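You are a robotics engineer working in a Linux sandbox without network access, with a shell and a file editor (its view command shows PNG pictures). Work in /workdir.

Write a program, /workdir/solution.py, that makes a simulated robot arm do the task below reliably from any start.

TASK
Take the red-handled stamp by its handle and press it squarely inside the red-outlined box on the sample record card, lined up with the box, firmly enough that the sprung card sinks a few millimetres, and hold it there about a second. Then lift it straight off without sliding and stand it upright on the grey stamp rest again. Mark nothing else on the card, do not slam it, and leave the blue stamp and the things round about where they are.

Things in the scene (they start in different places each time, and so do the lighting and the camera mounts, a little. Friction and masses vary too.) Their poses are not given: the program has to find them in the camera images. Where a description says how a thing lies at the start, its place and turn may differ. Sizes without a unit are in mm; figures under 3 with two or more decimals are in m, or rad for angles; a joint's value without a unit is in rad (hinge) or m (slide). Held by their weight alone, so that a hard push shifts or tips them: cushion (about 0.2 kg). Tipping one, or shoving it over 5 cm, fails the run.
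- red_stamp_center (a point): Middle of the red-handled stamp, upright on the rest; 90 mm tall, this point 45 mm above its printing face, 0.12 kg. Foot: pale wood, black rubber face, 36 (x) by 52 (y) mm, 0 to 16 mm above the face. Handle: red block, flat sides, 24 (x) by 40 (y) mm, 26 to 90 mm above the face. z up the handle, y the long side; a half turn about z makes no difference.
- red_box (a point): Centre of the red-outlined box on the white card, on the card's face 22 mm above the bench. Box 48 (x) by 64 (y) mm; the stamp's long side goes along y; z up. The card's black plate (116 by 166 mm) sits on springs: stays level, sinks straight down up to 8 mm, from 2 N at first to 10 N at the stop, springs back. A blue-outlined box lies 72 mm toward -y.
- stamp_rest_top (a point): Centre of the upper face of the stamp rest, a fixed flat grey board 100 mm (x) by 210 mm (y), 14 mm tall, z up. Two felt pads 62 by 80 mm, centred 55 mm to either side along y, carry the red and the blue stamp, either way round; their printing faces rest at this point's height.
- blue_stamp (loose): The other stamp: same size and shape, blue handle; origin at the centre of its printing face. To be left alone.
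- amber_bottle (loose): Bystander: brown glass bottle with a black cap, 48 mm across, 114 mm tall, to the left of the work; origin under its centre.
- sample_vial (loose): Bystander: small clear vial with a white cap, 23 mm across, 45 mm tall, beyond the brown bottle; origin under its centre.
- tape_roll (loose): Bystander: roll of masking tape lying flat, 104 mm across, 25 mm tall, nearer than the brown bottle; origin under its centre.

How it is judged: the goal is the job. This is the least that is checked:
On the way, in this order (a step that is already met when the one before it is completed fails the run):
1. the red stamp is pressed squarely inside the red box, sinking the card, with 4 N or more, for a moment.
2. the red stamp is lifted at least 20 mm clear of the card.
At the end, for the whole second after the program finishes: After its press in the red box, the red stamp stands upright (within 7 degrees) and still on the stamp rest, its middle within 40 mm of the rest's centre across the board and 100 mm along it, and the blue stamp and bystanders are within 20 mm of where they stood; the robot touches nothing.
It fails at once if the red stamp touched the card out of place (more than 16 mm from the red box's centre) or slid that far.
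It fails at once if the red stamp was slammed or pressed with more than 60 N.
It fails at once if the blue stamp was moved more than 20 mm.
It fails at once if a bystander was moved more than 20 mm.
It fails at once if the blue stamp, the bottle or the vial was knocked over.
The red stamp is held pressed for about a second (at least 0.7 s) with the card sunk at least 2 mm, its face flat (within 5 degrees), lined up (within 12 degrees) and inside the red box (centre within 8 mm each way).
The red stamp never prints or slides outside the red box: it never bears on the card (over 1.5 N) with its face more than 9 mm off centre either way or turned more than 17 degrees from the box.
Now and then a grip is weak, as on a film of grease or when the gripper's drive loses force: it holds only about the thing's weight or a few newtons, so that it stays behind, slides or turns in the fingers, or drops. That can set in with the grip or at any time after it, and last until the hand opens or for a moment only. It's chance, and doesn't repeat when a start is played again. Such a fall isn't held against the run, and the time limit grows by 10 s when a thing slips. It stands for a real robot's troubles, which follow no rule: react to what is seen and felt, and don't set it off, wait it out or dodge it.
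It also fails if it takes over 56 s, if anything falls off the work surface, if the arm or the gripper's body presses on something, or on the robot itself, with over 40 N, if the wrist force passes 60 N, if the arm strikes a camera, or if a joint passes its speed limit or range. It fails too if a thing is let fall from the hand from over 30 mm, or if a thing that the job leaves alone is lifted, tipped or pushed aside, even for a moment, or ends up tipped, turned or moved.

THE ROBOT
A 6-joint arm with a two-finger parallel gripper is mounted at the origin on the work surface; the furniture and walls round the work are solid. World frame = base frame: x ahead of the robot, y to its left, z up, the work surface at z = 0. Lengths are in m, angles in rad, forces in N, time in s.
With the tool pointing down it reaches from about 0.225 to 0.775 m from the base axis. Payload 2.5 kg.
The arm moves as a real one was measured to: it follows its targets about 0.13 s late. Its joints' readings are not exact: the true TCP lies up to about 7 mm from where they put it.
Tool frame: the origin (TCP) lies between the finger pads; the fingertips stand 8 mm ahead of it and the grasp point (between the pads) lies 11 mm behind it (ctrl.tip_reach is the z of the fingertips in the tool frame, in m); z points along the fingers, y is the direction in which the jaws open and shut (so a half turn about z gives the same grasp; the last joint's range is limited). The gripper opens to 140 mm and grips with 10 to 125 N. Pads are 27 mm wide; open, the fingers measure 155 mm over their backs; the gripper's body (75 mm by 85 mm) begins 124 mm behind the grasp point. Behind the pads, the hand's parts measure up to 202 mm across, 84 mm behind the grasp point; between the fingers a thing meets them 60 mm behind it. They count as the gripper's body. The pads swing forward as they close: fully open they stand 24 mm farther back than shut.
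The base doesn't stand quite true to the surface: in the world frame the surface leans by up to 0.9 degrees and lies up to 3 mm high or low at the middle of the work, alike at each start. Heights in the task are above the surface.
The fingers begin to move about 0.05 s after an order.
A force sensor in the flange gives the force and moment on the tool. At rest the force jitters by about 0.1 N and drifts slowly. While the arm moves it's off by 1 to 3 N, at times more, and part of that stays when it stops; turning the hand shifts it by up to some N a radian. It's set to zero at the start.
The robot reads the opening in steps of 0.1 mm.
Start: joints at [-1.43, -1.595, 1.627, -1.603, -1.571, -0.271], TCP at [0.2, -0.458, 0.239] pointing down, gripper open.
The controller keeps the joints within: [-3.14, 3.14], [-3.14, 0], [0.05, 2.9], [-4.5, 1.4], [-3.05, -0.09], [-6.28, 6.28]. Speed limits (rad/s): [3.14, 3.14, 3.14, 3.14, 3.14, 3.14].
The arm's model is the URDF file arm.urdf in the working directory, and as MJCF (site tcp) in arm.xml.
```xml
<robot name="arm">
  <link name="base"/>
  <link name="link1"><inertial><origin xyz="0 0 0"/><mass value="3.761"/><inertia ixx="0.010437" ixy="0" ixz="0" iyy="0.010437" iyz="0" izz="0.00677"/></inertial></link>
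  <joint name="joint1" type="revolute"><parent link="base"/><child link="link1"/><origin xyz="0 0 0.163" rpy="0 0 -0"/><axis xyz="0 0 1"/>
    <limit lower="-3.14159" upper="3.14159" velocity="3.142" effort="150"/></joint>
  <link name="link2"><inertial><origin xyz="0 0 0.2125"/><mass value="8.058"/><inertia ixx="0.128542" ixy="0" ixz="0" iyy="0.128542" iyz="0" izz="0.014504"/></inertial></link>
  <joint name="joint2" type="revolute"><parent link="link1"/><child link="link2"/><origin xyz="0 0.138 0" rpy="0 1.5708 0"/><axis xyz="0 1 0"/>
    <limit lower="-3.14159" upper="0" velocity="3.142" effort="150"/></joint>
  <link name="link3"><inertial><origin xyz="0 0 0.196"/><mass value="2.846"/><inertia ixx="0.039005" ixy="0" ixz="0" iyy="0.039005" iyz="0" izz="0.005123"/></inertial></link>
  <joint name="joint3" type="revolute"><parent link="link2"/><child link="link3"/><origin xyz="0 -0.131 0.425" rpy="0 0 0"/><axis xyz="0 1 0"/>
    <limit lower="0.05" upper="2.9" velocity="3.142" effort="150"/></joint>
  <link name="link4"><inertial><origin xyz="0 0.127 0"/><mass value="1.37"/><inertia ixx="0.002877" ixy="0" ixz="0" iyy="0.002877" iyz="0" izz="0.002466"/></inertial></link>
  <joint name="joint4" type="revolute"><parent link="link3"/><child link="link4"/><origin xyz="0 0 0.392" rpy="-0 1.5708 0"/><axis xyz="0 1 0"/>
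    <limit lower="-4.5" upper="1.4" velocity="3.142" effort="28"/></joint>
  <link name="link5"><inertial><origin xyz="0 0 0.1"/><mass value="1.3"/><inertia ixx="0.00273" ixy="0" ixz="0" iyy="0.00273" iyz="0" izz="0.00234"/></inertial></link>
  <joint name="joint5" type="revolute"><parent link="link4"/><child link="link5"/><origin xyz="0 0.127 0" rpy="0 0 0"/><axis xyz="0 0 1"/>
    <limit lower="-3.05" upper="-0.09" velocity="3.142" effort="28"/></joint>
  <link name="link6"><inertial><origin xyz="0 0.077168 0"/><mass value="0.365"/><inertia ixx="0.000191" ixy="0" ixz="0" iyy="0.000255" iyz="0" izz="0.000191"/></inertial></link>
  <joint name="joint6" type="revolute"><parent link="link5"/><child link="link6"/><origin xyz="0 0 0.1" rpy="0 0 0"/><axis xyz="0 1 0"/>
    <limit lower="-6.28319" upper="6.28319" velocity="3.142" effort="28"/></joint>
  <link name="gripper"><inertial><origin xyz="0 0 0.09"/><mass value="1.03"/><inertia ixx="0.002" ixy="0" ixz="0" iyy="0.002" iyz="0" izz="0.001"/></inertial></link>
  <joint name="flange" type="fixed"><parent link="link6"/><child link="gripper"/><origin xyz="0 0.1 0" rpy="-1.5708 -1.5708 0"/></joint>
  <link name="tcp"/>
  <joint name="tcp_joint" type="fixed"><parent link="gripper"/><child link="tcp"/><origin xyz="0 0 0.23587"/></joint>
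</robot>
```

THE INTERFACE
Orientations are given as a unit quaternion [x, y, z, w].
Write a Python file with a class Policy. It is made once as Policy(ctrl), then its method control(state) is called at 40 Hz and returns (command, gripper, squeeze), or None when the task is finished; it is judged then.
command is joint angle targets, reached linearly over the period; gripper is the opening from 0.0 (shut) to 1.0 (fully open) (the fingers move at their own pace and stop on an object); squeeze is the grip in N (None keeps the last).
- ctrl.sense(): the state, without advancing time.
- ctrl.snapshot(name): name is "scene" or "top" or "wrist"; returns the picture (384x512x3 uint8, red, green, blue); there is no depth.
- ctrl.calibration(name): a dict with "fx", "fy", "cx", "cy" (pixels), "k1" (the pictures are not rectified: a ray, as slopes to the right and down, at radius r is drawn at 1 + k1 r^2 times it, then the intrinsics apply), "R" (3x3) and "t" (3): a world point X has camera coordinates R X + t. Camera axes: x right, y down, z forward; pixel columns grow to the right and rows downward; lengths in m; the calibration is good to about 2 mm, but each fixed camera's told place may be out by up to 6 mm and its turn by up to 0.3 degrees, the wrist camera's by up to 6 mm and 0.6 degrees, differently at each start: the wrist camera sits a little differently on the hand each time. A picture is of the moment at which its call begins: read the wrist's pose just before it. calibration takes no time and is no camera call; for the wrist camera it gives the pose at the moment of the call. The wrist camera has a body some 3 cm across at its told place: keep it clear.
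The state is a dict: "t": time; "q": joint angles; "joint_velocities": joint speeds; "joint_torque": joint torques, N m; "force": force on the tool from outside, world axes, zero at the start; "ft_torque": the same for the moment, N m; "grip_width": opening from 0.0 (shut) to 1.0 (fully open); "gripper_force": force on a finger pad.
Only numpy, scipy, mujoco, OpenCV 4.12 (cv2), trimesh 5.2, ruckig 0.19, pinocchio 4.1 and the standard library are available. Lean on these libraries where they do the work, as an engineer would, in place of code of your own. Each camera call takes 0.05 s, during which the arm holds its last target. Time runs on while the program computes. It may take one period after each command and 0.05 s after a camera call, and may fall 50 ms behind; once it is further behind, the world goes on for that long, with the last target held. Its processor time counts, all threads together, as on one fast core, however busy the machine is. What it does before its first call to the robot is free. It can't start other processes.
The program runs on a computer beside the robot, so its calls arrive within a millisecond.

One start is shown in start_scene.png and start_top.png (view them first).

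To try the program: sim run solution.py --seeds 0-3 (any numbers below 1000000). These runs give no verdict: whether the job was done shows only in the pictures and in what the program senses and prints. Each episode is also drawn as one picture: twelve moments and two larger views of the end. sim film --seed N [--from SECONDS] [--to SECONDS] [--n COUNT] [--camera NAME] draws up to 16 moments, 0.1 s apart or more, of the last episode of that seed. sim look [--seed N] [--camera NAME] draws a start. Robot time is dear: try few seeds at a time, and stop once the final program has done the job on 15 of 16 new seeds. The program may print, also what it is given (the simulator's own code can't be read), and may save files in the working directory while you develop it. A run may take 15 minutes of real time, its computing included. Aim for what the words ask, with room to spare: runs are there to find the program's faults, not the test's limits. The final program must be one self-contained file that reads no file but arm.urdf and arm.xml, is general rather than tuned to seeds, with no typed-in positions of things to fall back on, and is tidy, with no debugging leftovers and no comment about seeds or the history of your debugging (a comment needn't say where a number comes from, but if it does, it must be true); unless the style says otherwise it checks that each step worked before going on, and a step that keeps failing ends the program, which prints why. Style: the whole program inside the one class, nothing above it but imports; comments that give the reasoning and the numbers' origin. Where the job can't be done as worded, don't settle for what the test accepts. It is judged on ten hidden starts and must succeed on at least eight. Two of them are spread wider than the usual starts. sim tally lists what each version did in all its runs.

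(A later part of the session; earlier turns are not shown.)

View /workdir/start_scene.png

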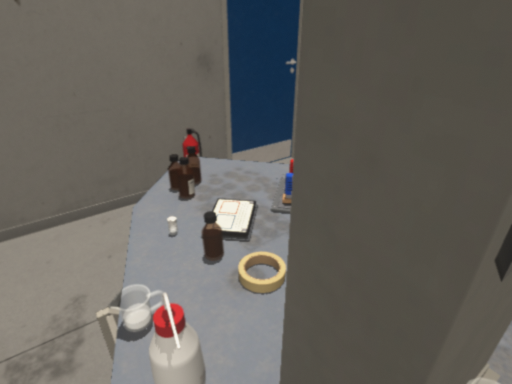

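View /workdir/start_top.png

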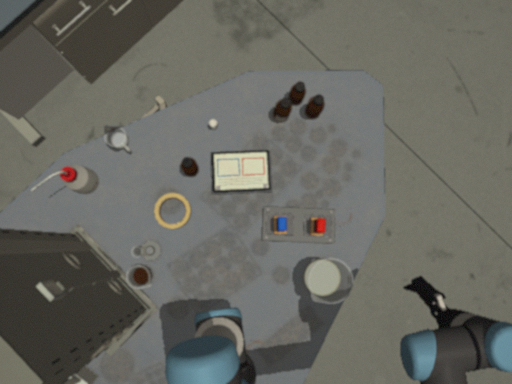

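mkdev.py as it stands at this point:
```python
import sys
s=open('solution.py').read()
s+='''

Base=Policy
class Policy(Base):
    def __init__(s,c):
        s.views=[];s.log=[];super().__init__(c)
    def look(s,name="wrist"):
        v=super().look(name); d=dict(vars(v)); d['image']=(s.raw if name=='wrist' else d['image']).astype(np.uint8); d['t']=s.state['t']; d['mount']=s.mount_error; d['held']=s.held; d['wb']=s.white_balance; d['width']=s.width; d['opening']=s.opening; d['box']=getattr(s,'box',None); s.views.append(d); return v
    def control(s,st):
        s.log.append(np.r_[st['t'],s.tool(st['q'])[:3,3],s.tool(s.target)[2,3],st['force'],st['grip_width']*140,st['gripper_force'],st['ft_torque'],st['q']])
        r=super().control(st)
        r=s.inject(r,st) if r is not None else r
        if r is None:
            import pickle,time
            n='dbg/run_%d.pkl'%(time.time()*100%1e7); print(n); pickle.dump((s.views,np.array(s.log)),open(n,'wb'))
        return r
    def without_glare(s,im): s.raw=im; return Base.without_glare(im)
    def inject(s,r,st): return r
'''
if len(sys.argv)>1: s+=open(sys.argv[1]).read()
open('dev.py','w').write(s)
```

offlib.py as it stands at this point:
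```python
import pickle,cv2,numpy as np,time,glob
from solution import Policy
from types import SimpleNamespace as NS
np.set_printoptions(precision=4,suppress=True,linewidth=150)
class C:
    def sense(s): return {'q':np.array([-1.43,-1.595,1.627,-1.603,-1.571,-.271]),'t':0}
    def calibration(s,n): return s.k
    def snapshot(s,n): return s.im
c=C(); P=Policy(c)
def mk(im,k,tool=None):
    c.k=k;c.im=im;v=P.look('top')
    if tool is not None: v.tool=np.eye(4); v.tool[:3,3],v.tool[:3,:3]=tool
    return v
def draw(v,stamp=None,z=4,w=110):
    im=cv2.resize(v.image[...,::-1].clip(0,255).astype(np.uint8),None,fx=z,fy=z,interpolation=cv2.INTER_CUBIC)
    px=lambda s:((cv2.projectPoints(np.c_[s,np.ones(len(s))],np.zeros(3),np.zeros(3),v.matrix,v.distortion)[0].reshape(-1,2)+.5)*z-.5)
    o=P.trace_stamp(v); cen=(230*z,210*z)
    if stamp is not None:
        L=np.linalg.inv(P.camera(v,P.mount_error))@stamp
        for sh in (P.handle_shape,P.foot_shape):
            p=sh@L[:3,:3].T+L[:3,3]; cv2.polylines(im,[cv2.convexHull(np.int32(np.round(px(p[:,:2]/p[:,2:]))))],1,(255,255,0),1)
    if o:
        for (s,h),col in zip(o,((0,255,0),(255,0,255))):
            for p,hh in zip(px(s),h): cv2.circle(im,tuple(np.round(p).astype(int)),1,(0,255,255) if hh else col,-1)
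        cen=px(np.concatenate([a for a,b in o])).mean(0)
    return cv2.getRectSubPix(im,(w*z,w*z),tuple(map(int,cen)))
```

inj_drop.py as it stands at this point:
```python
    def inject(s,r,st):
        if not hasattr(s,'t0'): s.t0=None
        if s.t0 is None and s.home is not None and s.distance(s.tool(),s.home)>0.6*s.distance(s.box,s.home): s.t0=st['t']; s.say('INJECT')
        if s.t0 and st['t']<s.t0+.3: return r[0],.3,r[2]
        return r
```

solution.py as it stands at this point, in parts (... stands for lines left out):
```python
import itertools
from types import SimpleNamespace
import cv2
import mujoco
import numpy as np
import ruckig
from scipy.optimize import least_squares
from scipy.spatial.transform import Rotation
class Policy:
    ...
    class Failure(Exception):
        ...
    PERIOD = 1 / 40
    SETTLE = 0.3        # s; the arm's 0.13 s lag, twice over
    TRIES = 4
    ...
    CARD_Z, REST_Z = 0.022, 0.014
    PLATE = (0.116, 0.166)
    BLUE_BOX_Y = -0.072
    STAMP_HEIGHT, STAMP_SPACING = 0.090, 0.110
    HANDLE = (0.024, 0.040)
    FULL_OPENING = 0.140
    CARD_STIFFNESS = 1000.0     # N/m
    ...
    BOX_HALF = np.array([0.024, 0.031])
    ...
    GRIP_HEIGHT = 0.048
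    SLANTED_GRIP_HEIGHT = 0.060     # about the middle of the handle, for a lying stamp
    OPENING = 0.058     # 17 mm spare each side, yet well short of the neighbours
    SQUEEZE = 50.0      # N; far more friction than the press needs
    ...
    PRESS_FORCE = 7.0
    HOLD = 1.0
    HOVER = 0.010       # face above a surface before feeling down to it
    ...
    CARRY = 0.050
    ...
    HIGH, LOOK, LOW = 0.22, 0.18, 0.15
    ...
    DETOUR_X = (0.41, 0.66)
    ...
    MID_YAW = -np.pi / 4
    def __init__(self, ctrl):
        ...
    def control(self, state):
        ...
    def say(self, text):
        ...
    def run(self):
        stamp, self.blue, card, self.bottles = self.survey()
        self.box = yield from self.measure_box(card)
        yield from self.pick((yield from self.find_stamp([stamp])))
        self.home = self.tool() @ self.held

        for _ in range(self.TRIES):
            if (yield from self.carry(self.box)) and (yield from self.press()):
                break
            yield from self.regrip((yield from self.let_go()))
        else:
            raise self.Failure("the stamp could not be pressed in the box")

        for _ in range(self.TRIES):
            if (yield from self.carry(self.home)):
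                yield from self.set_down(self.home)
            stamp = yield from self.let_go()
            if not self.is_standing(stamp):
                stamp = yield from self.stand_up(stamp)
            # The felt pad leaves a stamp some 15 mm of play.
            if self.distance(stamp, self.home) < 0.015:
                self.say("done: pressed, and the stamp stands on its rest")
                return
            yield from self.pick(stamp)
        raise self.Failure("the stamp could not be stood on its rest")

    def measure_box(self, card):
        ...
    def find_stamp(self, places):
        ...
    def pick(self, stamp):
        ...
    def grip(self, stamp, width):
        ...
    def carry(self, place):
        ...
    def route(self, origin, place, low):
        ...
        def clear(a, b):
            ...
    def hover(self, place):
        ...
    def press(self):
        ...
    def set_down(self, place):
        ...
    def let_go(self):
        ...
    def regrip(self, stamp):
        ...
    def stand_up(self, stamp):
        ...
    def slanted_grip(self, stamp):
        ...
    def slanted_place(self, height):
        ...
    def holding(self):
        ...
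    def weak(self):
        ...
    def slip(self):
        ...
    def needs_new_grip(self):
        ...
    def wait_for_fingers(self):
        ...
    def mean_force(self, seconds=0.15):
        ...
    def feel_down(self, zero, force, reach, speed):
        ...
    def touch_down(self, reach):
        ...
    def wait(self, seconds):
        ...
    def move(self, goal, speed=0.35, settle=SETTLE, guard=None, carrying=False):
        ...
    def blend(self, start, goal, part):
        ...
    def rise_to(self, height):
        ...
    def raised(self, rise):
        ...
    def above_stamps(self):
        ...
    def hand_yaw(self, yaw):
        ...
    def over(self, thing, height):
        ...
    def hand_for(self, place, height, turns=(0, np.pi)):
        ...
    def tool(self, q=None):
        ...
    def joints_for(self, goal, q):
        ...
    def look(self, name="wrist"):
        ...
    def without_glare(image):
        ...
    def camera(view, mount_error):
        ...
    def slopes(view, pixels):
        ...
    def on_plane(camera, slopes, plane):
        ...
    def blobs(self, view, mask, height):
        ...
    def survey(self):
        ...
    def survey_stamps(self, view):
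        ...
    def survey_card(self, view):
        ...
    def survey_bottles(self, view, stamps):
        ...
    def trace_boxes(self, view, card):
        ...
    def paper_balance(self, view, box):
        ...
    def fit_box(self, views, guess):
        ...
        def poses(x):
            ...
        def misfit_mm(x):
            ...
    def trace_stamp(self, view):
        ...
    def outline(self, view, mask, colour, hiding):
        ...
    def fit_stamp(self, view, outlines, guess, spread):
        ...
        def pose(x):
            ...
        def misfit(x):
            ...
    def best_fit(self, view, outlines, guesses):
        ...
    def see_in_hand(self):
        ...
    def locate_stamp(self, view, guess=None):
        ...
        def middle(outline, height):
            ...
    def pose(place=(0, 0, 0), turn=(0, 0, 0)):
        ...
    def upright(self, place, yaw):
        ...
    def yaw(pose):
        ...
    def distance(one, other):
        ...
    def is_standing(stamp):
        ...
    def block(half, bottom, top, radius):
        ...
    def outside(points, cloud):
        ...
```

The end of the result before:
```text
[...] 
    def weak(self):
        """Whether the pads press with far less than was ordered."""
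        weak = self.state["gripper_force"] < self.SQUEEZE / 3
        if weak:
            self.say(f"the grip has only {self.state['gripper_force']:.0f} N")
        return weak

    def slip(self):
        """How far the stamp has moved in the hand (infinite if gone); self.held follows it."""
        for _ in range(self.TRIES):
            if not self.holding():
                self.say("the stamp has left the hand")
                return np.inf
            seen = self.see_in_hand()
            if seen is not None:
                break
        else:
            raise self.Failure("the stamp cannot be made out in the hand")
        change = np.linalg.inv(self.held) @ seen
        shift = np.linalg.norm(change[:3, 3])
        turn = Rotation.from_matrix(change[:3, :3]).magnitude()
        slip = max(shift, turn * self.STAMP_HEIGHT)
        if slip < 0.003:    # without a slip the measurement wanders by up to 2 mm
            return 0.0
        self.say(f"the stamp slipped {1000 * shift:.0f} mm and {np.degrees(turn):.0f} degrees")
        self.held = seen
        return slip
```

```bash
cd /workdir; sed -i 's/# The felt pad leaves a stamp some 15 mm of play./# Within 15 mm of where it stood, the whole foot is on the board./' solution.py; python3 mkdev.py; sim run dev.py --seeds 111; sed -i 's/>0.6\*s.distance(s.box,s.home)/>0.045/' inj_drop.py; python3 mkdev.py inj_drop.py; sim run dev.py --seeds 101-103
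```

```text
seed 111: ran (15.08 s, 0.23 s of it while the program computed)
  peaks (forces smoothed over 0.04 s; joint_speed as a share of its limit): {'wrist_N': 2.5, 'joint_speed': 0.55}
  printed:
      3.5 s  red box at [ 0.46   -0.2813  0.026 ], camera off by [ 1.7 -1.1  0. ] mm
     13.7 s  giving up: the stamp cannot be made out in the hand
    dbg/run_2084143.pkl
seed 111 drawn, picture: /workdir/pics/film_16_111.png
1 run
seed 101: ran (24.32 s, 0.12 s of it while the program computed)
  peaks (forces smoothed over 0.04 s; joint_speed as a share of its limit): {'wrist_N': 2.69, 'joint_speed': 0.73}
  printed:
      4.3 s  red box at [ 0.6236 -0.0702  0.0256], camera off by [ 4.2 -1.2  0. ] mm
     10.8 s  INJECT
     11.6 s  the stamp has left the hand
     13.1 s  the stamp has toppled, standing it up
     22.9 s  giving up: the stamp cannot be made out in the hand
    dbg/run_2088881.pkl
seed 102: ran (14.94 s)
  peaks (forces smoothed over 0.04 s; joint_speed as a share of its limit): {'wrist_N': 13.25, 'joint_speed': 0.58}
  printed:
      3.7 s  red box at [ 0.5499 -0.3218  0.0192], camera off by [-1.8 -0.5 -0. ] mm
     10.5 s  INJECT
     11.3 s  the stamp has left the hand
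     12.8 s  the stamp has toppled, standing it up
     14.9 s  giving up: the hand cannot reach [ 0.45  -0.023  0.091]
    dbg/run_2087249.pkl
seed 103: ran (16.2 s)
  peaks (forces smoothed over 0.04 s; joint_speed as a share of its limit): {'wrist_N': 2.83, 'joint_speed': 0.98}
  printed:
      4.3 s  red box at [ 0.5906 -0.0362  0.0236], camera off by [ 3.7 -3.6  0. ] mm
     10.9 s  INJECT
     11.8 s  the stamp has left the hand
     13.2 s  the stamp has toppled, standing it up
     14.9 s  giving up: the hand cannot reach [ 0.685 -0.146  0.151]
    dbg/run_2087349.pkl
seed 101 drawn, picture: /workdir/pics/film_19_101.png
seed 102 drawn, picture: /workdir/pics/film_19_102.png
seed 103 drawn, picture: /workdir/pics/film_19_103.png
3 run
```

```bash
cd /workdir; cat > show3.py <<'E'
from offlib import *
import sys
bf=P.fit_stamp
def fs(*a):
    r=bf(*a); print('   fit %.2f'%r[1],r[0][:3,3],r[0][:3,2]); return r
P.fit_stamp=fs
ims=[];full=[]
for a in sys.argv[1:]:
    f,i=a.split(':'); views,log=pickle.load(open(f'dbg/run_{f}.pkl','rb')); d=views[int(i)]
    v=NS(**d); v.image=P.without_glare(v.image.astype(np.float32)); print(a,d['t'],d['width'])
    P.mount_error=d['mount'];P.look=lambda:v;P.box=d['box'];P.white_balance=d['wb'];P.width=d['width'];P.held=d['held']
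    if d['opening']==0: s=P.see_in_hand(); s=None if s is None else v.tool@s
    else: s=P.locate_stamp(v)
    ims.append(np.vstack([draw(v,s,z=3,w=160),cv2.resize(d['image'][...,::-1],(480,360))]))
while len(ims)%4: ims.append(ims[0]*0)
cv2.imwrite('m.png',np.vstack([np.hstack(ims[i:i+4]) for i in range(0,len(ims),4)]))
E
python3 show3.py 2084143:-5 2084143:-1 2088881:-7 2088881:-5 2088881:-1 2087249:-1 2087349:-1; python3 -c "
import pickle,numpy as np
np.set_printoptions(precision=2,suppress=True,linewidth=160)
for f in ('2087249','2087349'):
    v,l=pickle.load(open(f'dbg/run_{f}.pkl','rb')); print(l[-90::8][:,[0,1,2,3,5,6,7,13,14,15,16,17,18]])"
```

View /workdir/m.png

```text
2084143:-5 12.3 0.024
   fit 0.28 [ 0.46  -0.281  0.075] [0.0009 0.0009 1.    ]
2084143:-1 13.6833 0.024
   fit 5.08 [ 0.4596 -0.2814  0.0438] [-0.0082 -0.0498  0.9987]
   fit 5.08 [ 0.4596 -0.2814  0.0437] [-0.0082 -0.0497  0.9987]
   fit 5.08 [ 0.4596 -0.2814  0.0437] [-0.0082 -0.0497  0.9987]
   fit 5.07 [ 0.4596 -0.2814  0.0438] [-0.0075 -0.0503  0.9987]
   fit 5.09 [ 0.4597 -0.2814  0.0437] [-0.0085 -0.0499  0.9987]
2088881:-7 13.075 0.024
   fit 2.36 [ 0.5592 -0.1359  0.1221] [0. 0. 1.]
   fit 2.36 [ 0.5493 -0.1203  0.0978] [0. 0. 1.]
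   fit 2.36 [ 0.5493 -0.1204  0.0978] [0. 0. 1.]
   fit 0.37 [ 0.543  -0.137   0.0331] [-0.2057  0.9725 -0.1094]
2088881:-5 19.1 0.04
   fit 0.24 [ 0.5418 -0.1334  0.0327] [-0.2079  0.9726 -0.1038]
2088881:-1 22.9083 0.04
   fit 2.80 [ 0.5245 -0.2776  0.1335] [-0.053   0.0053  0.9986]
   fit 2.80 [ 0.5245 -0.2776  0.1335] [-0.0524  0.0052  0.9986]
   fit 2.79 [ 0.5245 -0.2776  0.1334] [-0.0507  0.005   0.9987]
   fit 2.79 [ 0.5245 -0.2776  0.1334] [-0.0499  0.0047  0.9987]
   fit 2.80 [ 0.5245 -0.2775  0.1335] [-0.0544  0.0057  0.9985]
2087249:-1 14.375 0.024
   fit 5.80 [ 0.4334 -0.0298  0.1137] [-0.  0.  1.]
   fit 4.99 [ 0.4305 -0.0343  0.1168] [-0. -0.  1.]
   fit 6.66 [ 0.4734 -0.0228  0.0336] [-0. -0.  1.]
   fit 1.00 [ 0.5063 -0.0264  0.0413] [-0.9957 -0.0909 -0.0167]
   fit 0.30 [ 0.5102 -0.0169  0.0293] [-0.9908 -0.0969 -0.094 ]
2087349:-1 13.225 0.024
   fit 5.89 [ 0.6606 -0.1806  0.0929] [ 0. -0.  1.]
   fit 4.05 [ 0.6673 -0.1748  0.0534] [ 0. -0.  1.]
   fit 4.04 [ 0.6672 -0.1748  0.0535] [ 0. -0.  1.]
   fit 0.41 [ 0.6337 -0.1702 -0.0088] [0.907  0.4163 0.0628]
[[12.6   0.53 -0.07  0.19 -0.38  0.41 -0.15 -0.38 -1.5   1.65 -1.73 -1.57  0.4 ]
 [12.85  0.53 -0.07  0.19 -0.25  0.48 -0.3  -0.38 -1.5   1.65 -1.73 -1.57  0.4 ]
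 [13.05  0.53 -0.07  0.19  0.68  0.32 -0.37 -0.38 -1.51  1.67 -1.75 -1.58  0.39]
 [13.25  0.52 -0.06  0.19  0.66 -0.22  1.93 -0.36 -1.6   1.8  -1.89 -1.6   0.3 ]
 [13.45  0.5  -0.05  0.18  1.02 -0.35  0.01 -0.36 -1.77  2.07 -2.18 -1.59  0.09]
 [13.65  0.48 -0.04  0.16  0.14  0.82  1.18 -0.47 -1.98  2.37 -2.48 -1.43 -0.21]
 [13.85  0.46 -0.03  0.15 -1.61 -0.68 -0.06 -0.72 -2.18  2.6  -2.58 -1.11 -0.57]
 [14.05  0.45 -0.02  0.15 -0.31 -0.66 -0.52 -0.92 -2.32  2.7  -2.47 -0.89 -0.82]
 [14.25  0.45 -0.02  0.15  0.32 -0.18 -0.42 -0.96 -2.34  2.71 -2.44 -0.86 -0.87]
 [14.5   0.45 -0.02  0.15  0.48 -0.38 -0.24 -0.96 -2.34  2.72 -2.44 -0.85 -0.88]
 [14.7   0.45 -0.02  0.14 -0.   -0.19  1.17 -0.96 -2.33  2.73 -2.48 -0.85 -0.88]
 [14.9   0.45 -0.02  0.11 -1.25 -1.09 -0.38 -0.97 -2.25  2.82 -2.66 -0.84 -0.87]]
[[12.62  0.59 -0.18  0.15  0.06  0.89 -1.69 -0.52 -1.3   1.52 -1.8  -1.57  0.15]
 [12.82  0.59 -0.18  0.18  0.66  0.67 -0.08 -0.52 -1.31  1.45 -1.72 -1.57  0.15]
 [13.03  0.59 -0.18  0.19  0.19  1.27 -0.6  -0.52 -1.32  1.43 -1.69 -1.57  0.15]
 [13.22  0.59 -0.18  0.19 -0.09  1.26 -0.49 -0.52 -1.32  1.43 -1.69 -1.57  0.15]
 [13.47  0.59 -0.18  0.19  0.53  0.64 -0.03 -0.52 -1.32  1.43 -1.69 -1.57  0.16]
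 [13.68  0.59 -0.18  0.19 -0.59 -1.22  0.47 -0.51 -1.33  1.47 -1.75 -1.57  0.27]
 [13.88  0.6  -0.18  0.19 -0.87 -0.48 -0.82 -0.48 -1.36  1.54 -1.87 -1.61  0.55]
 [14.07  0.62 -0.17  0.18 -1.78 -0.11 -0.44 -0.4  -1.35  1.57 -1.97 -1.72  0.92]
 [14.28  0.63 -0.16  0.17 -1.23 -0.62  0.06 -0.31 -1.28  1.53 -1.97 -1.87  1.32]
 [14.47  0.65 -0.16  0.17 -1.18 -1.01  0.06 -0.23 -1.16  1.38 -1.83 -2.01  1.72]
 [14.68  0.66 -0.15  0.16 -0.5  -0.76  0.25 -0.18 -0.97  1.1  -1.54 -2.1   2.13]
 [14.88  0.68 -0.15  0.16 -1.05 -0.84 -0.36 -0.16 -0.71  0.66 -1.12 -2.1   2.49]]
```

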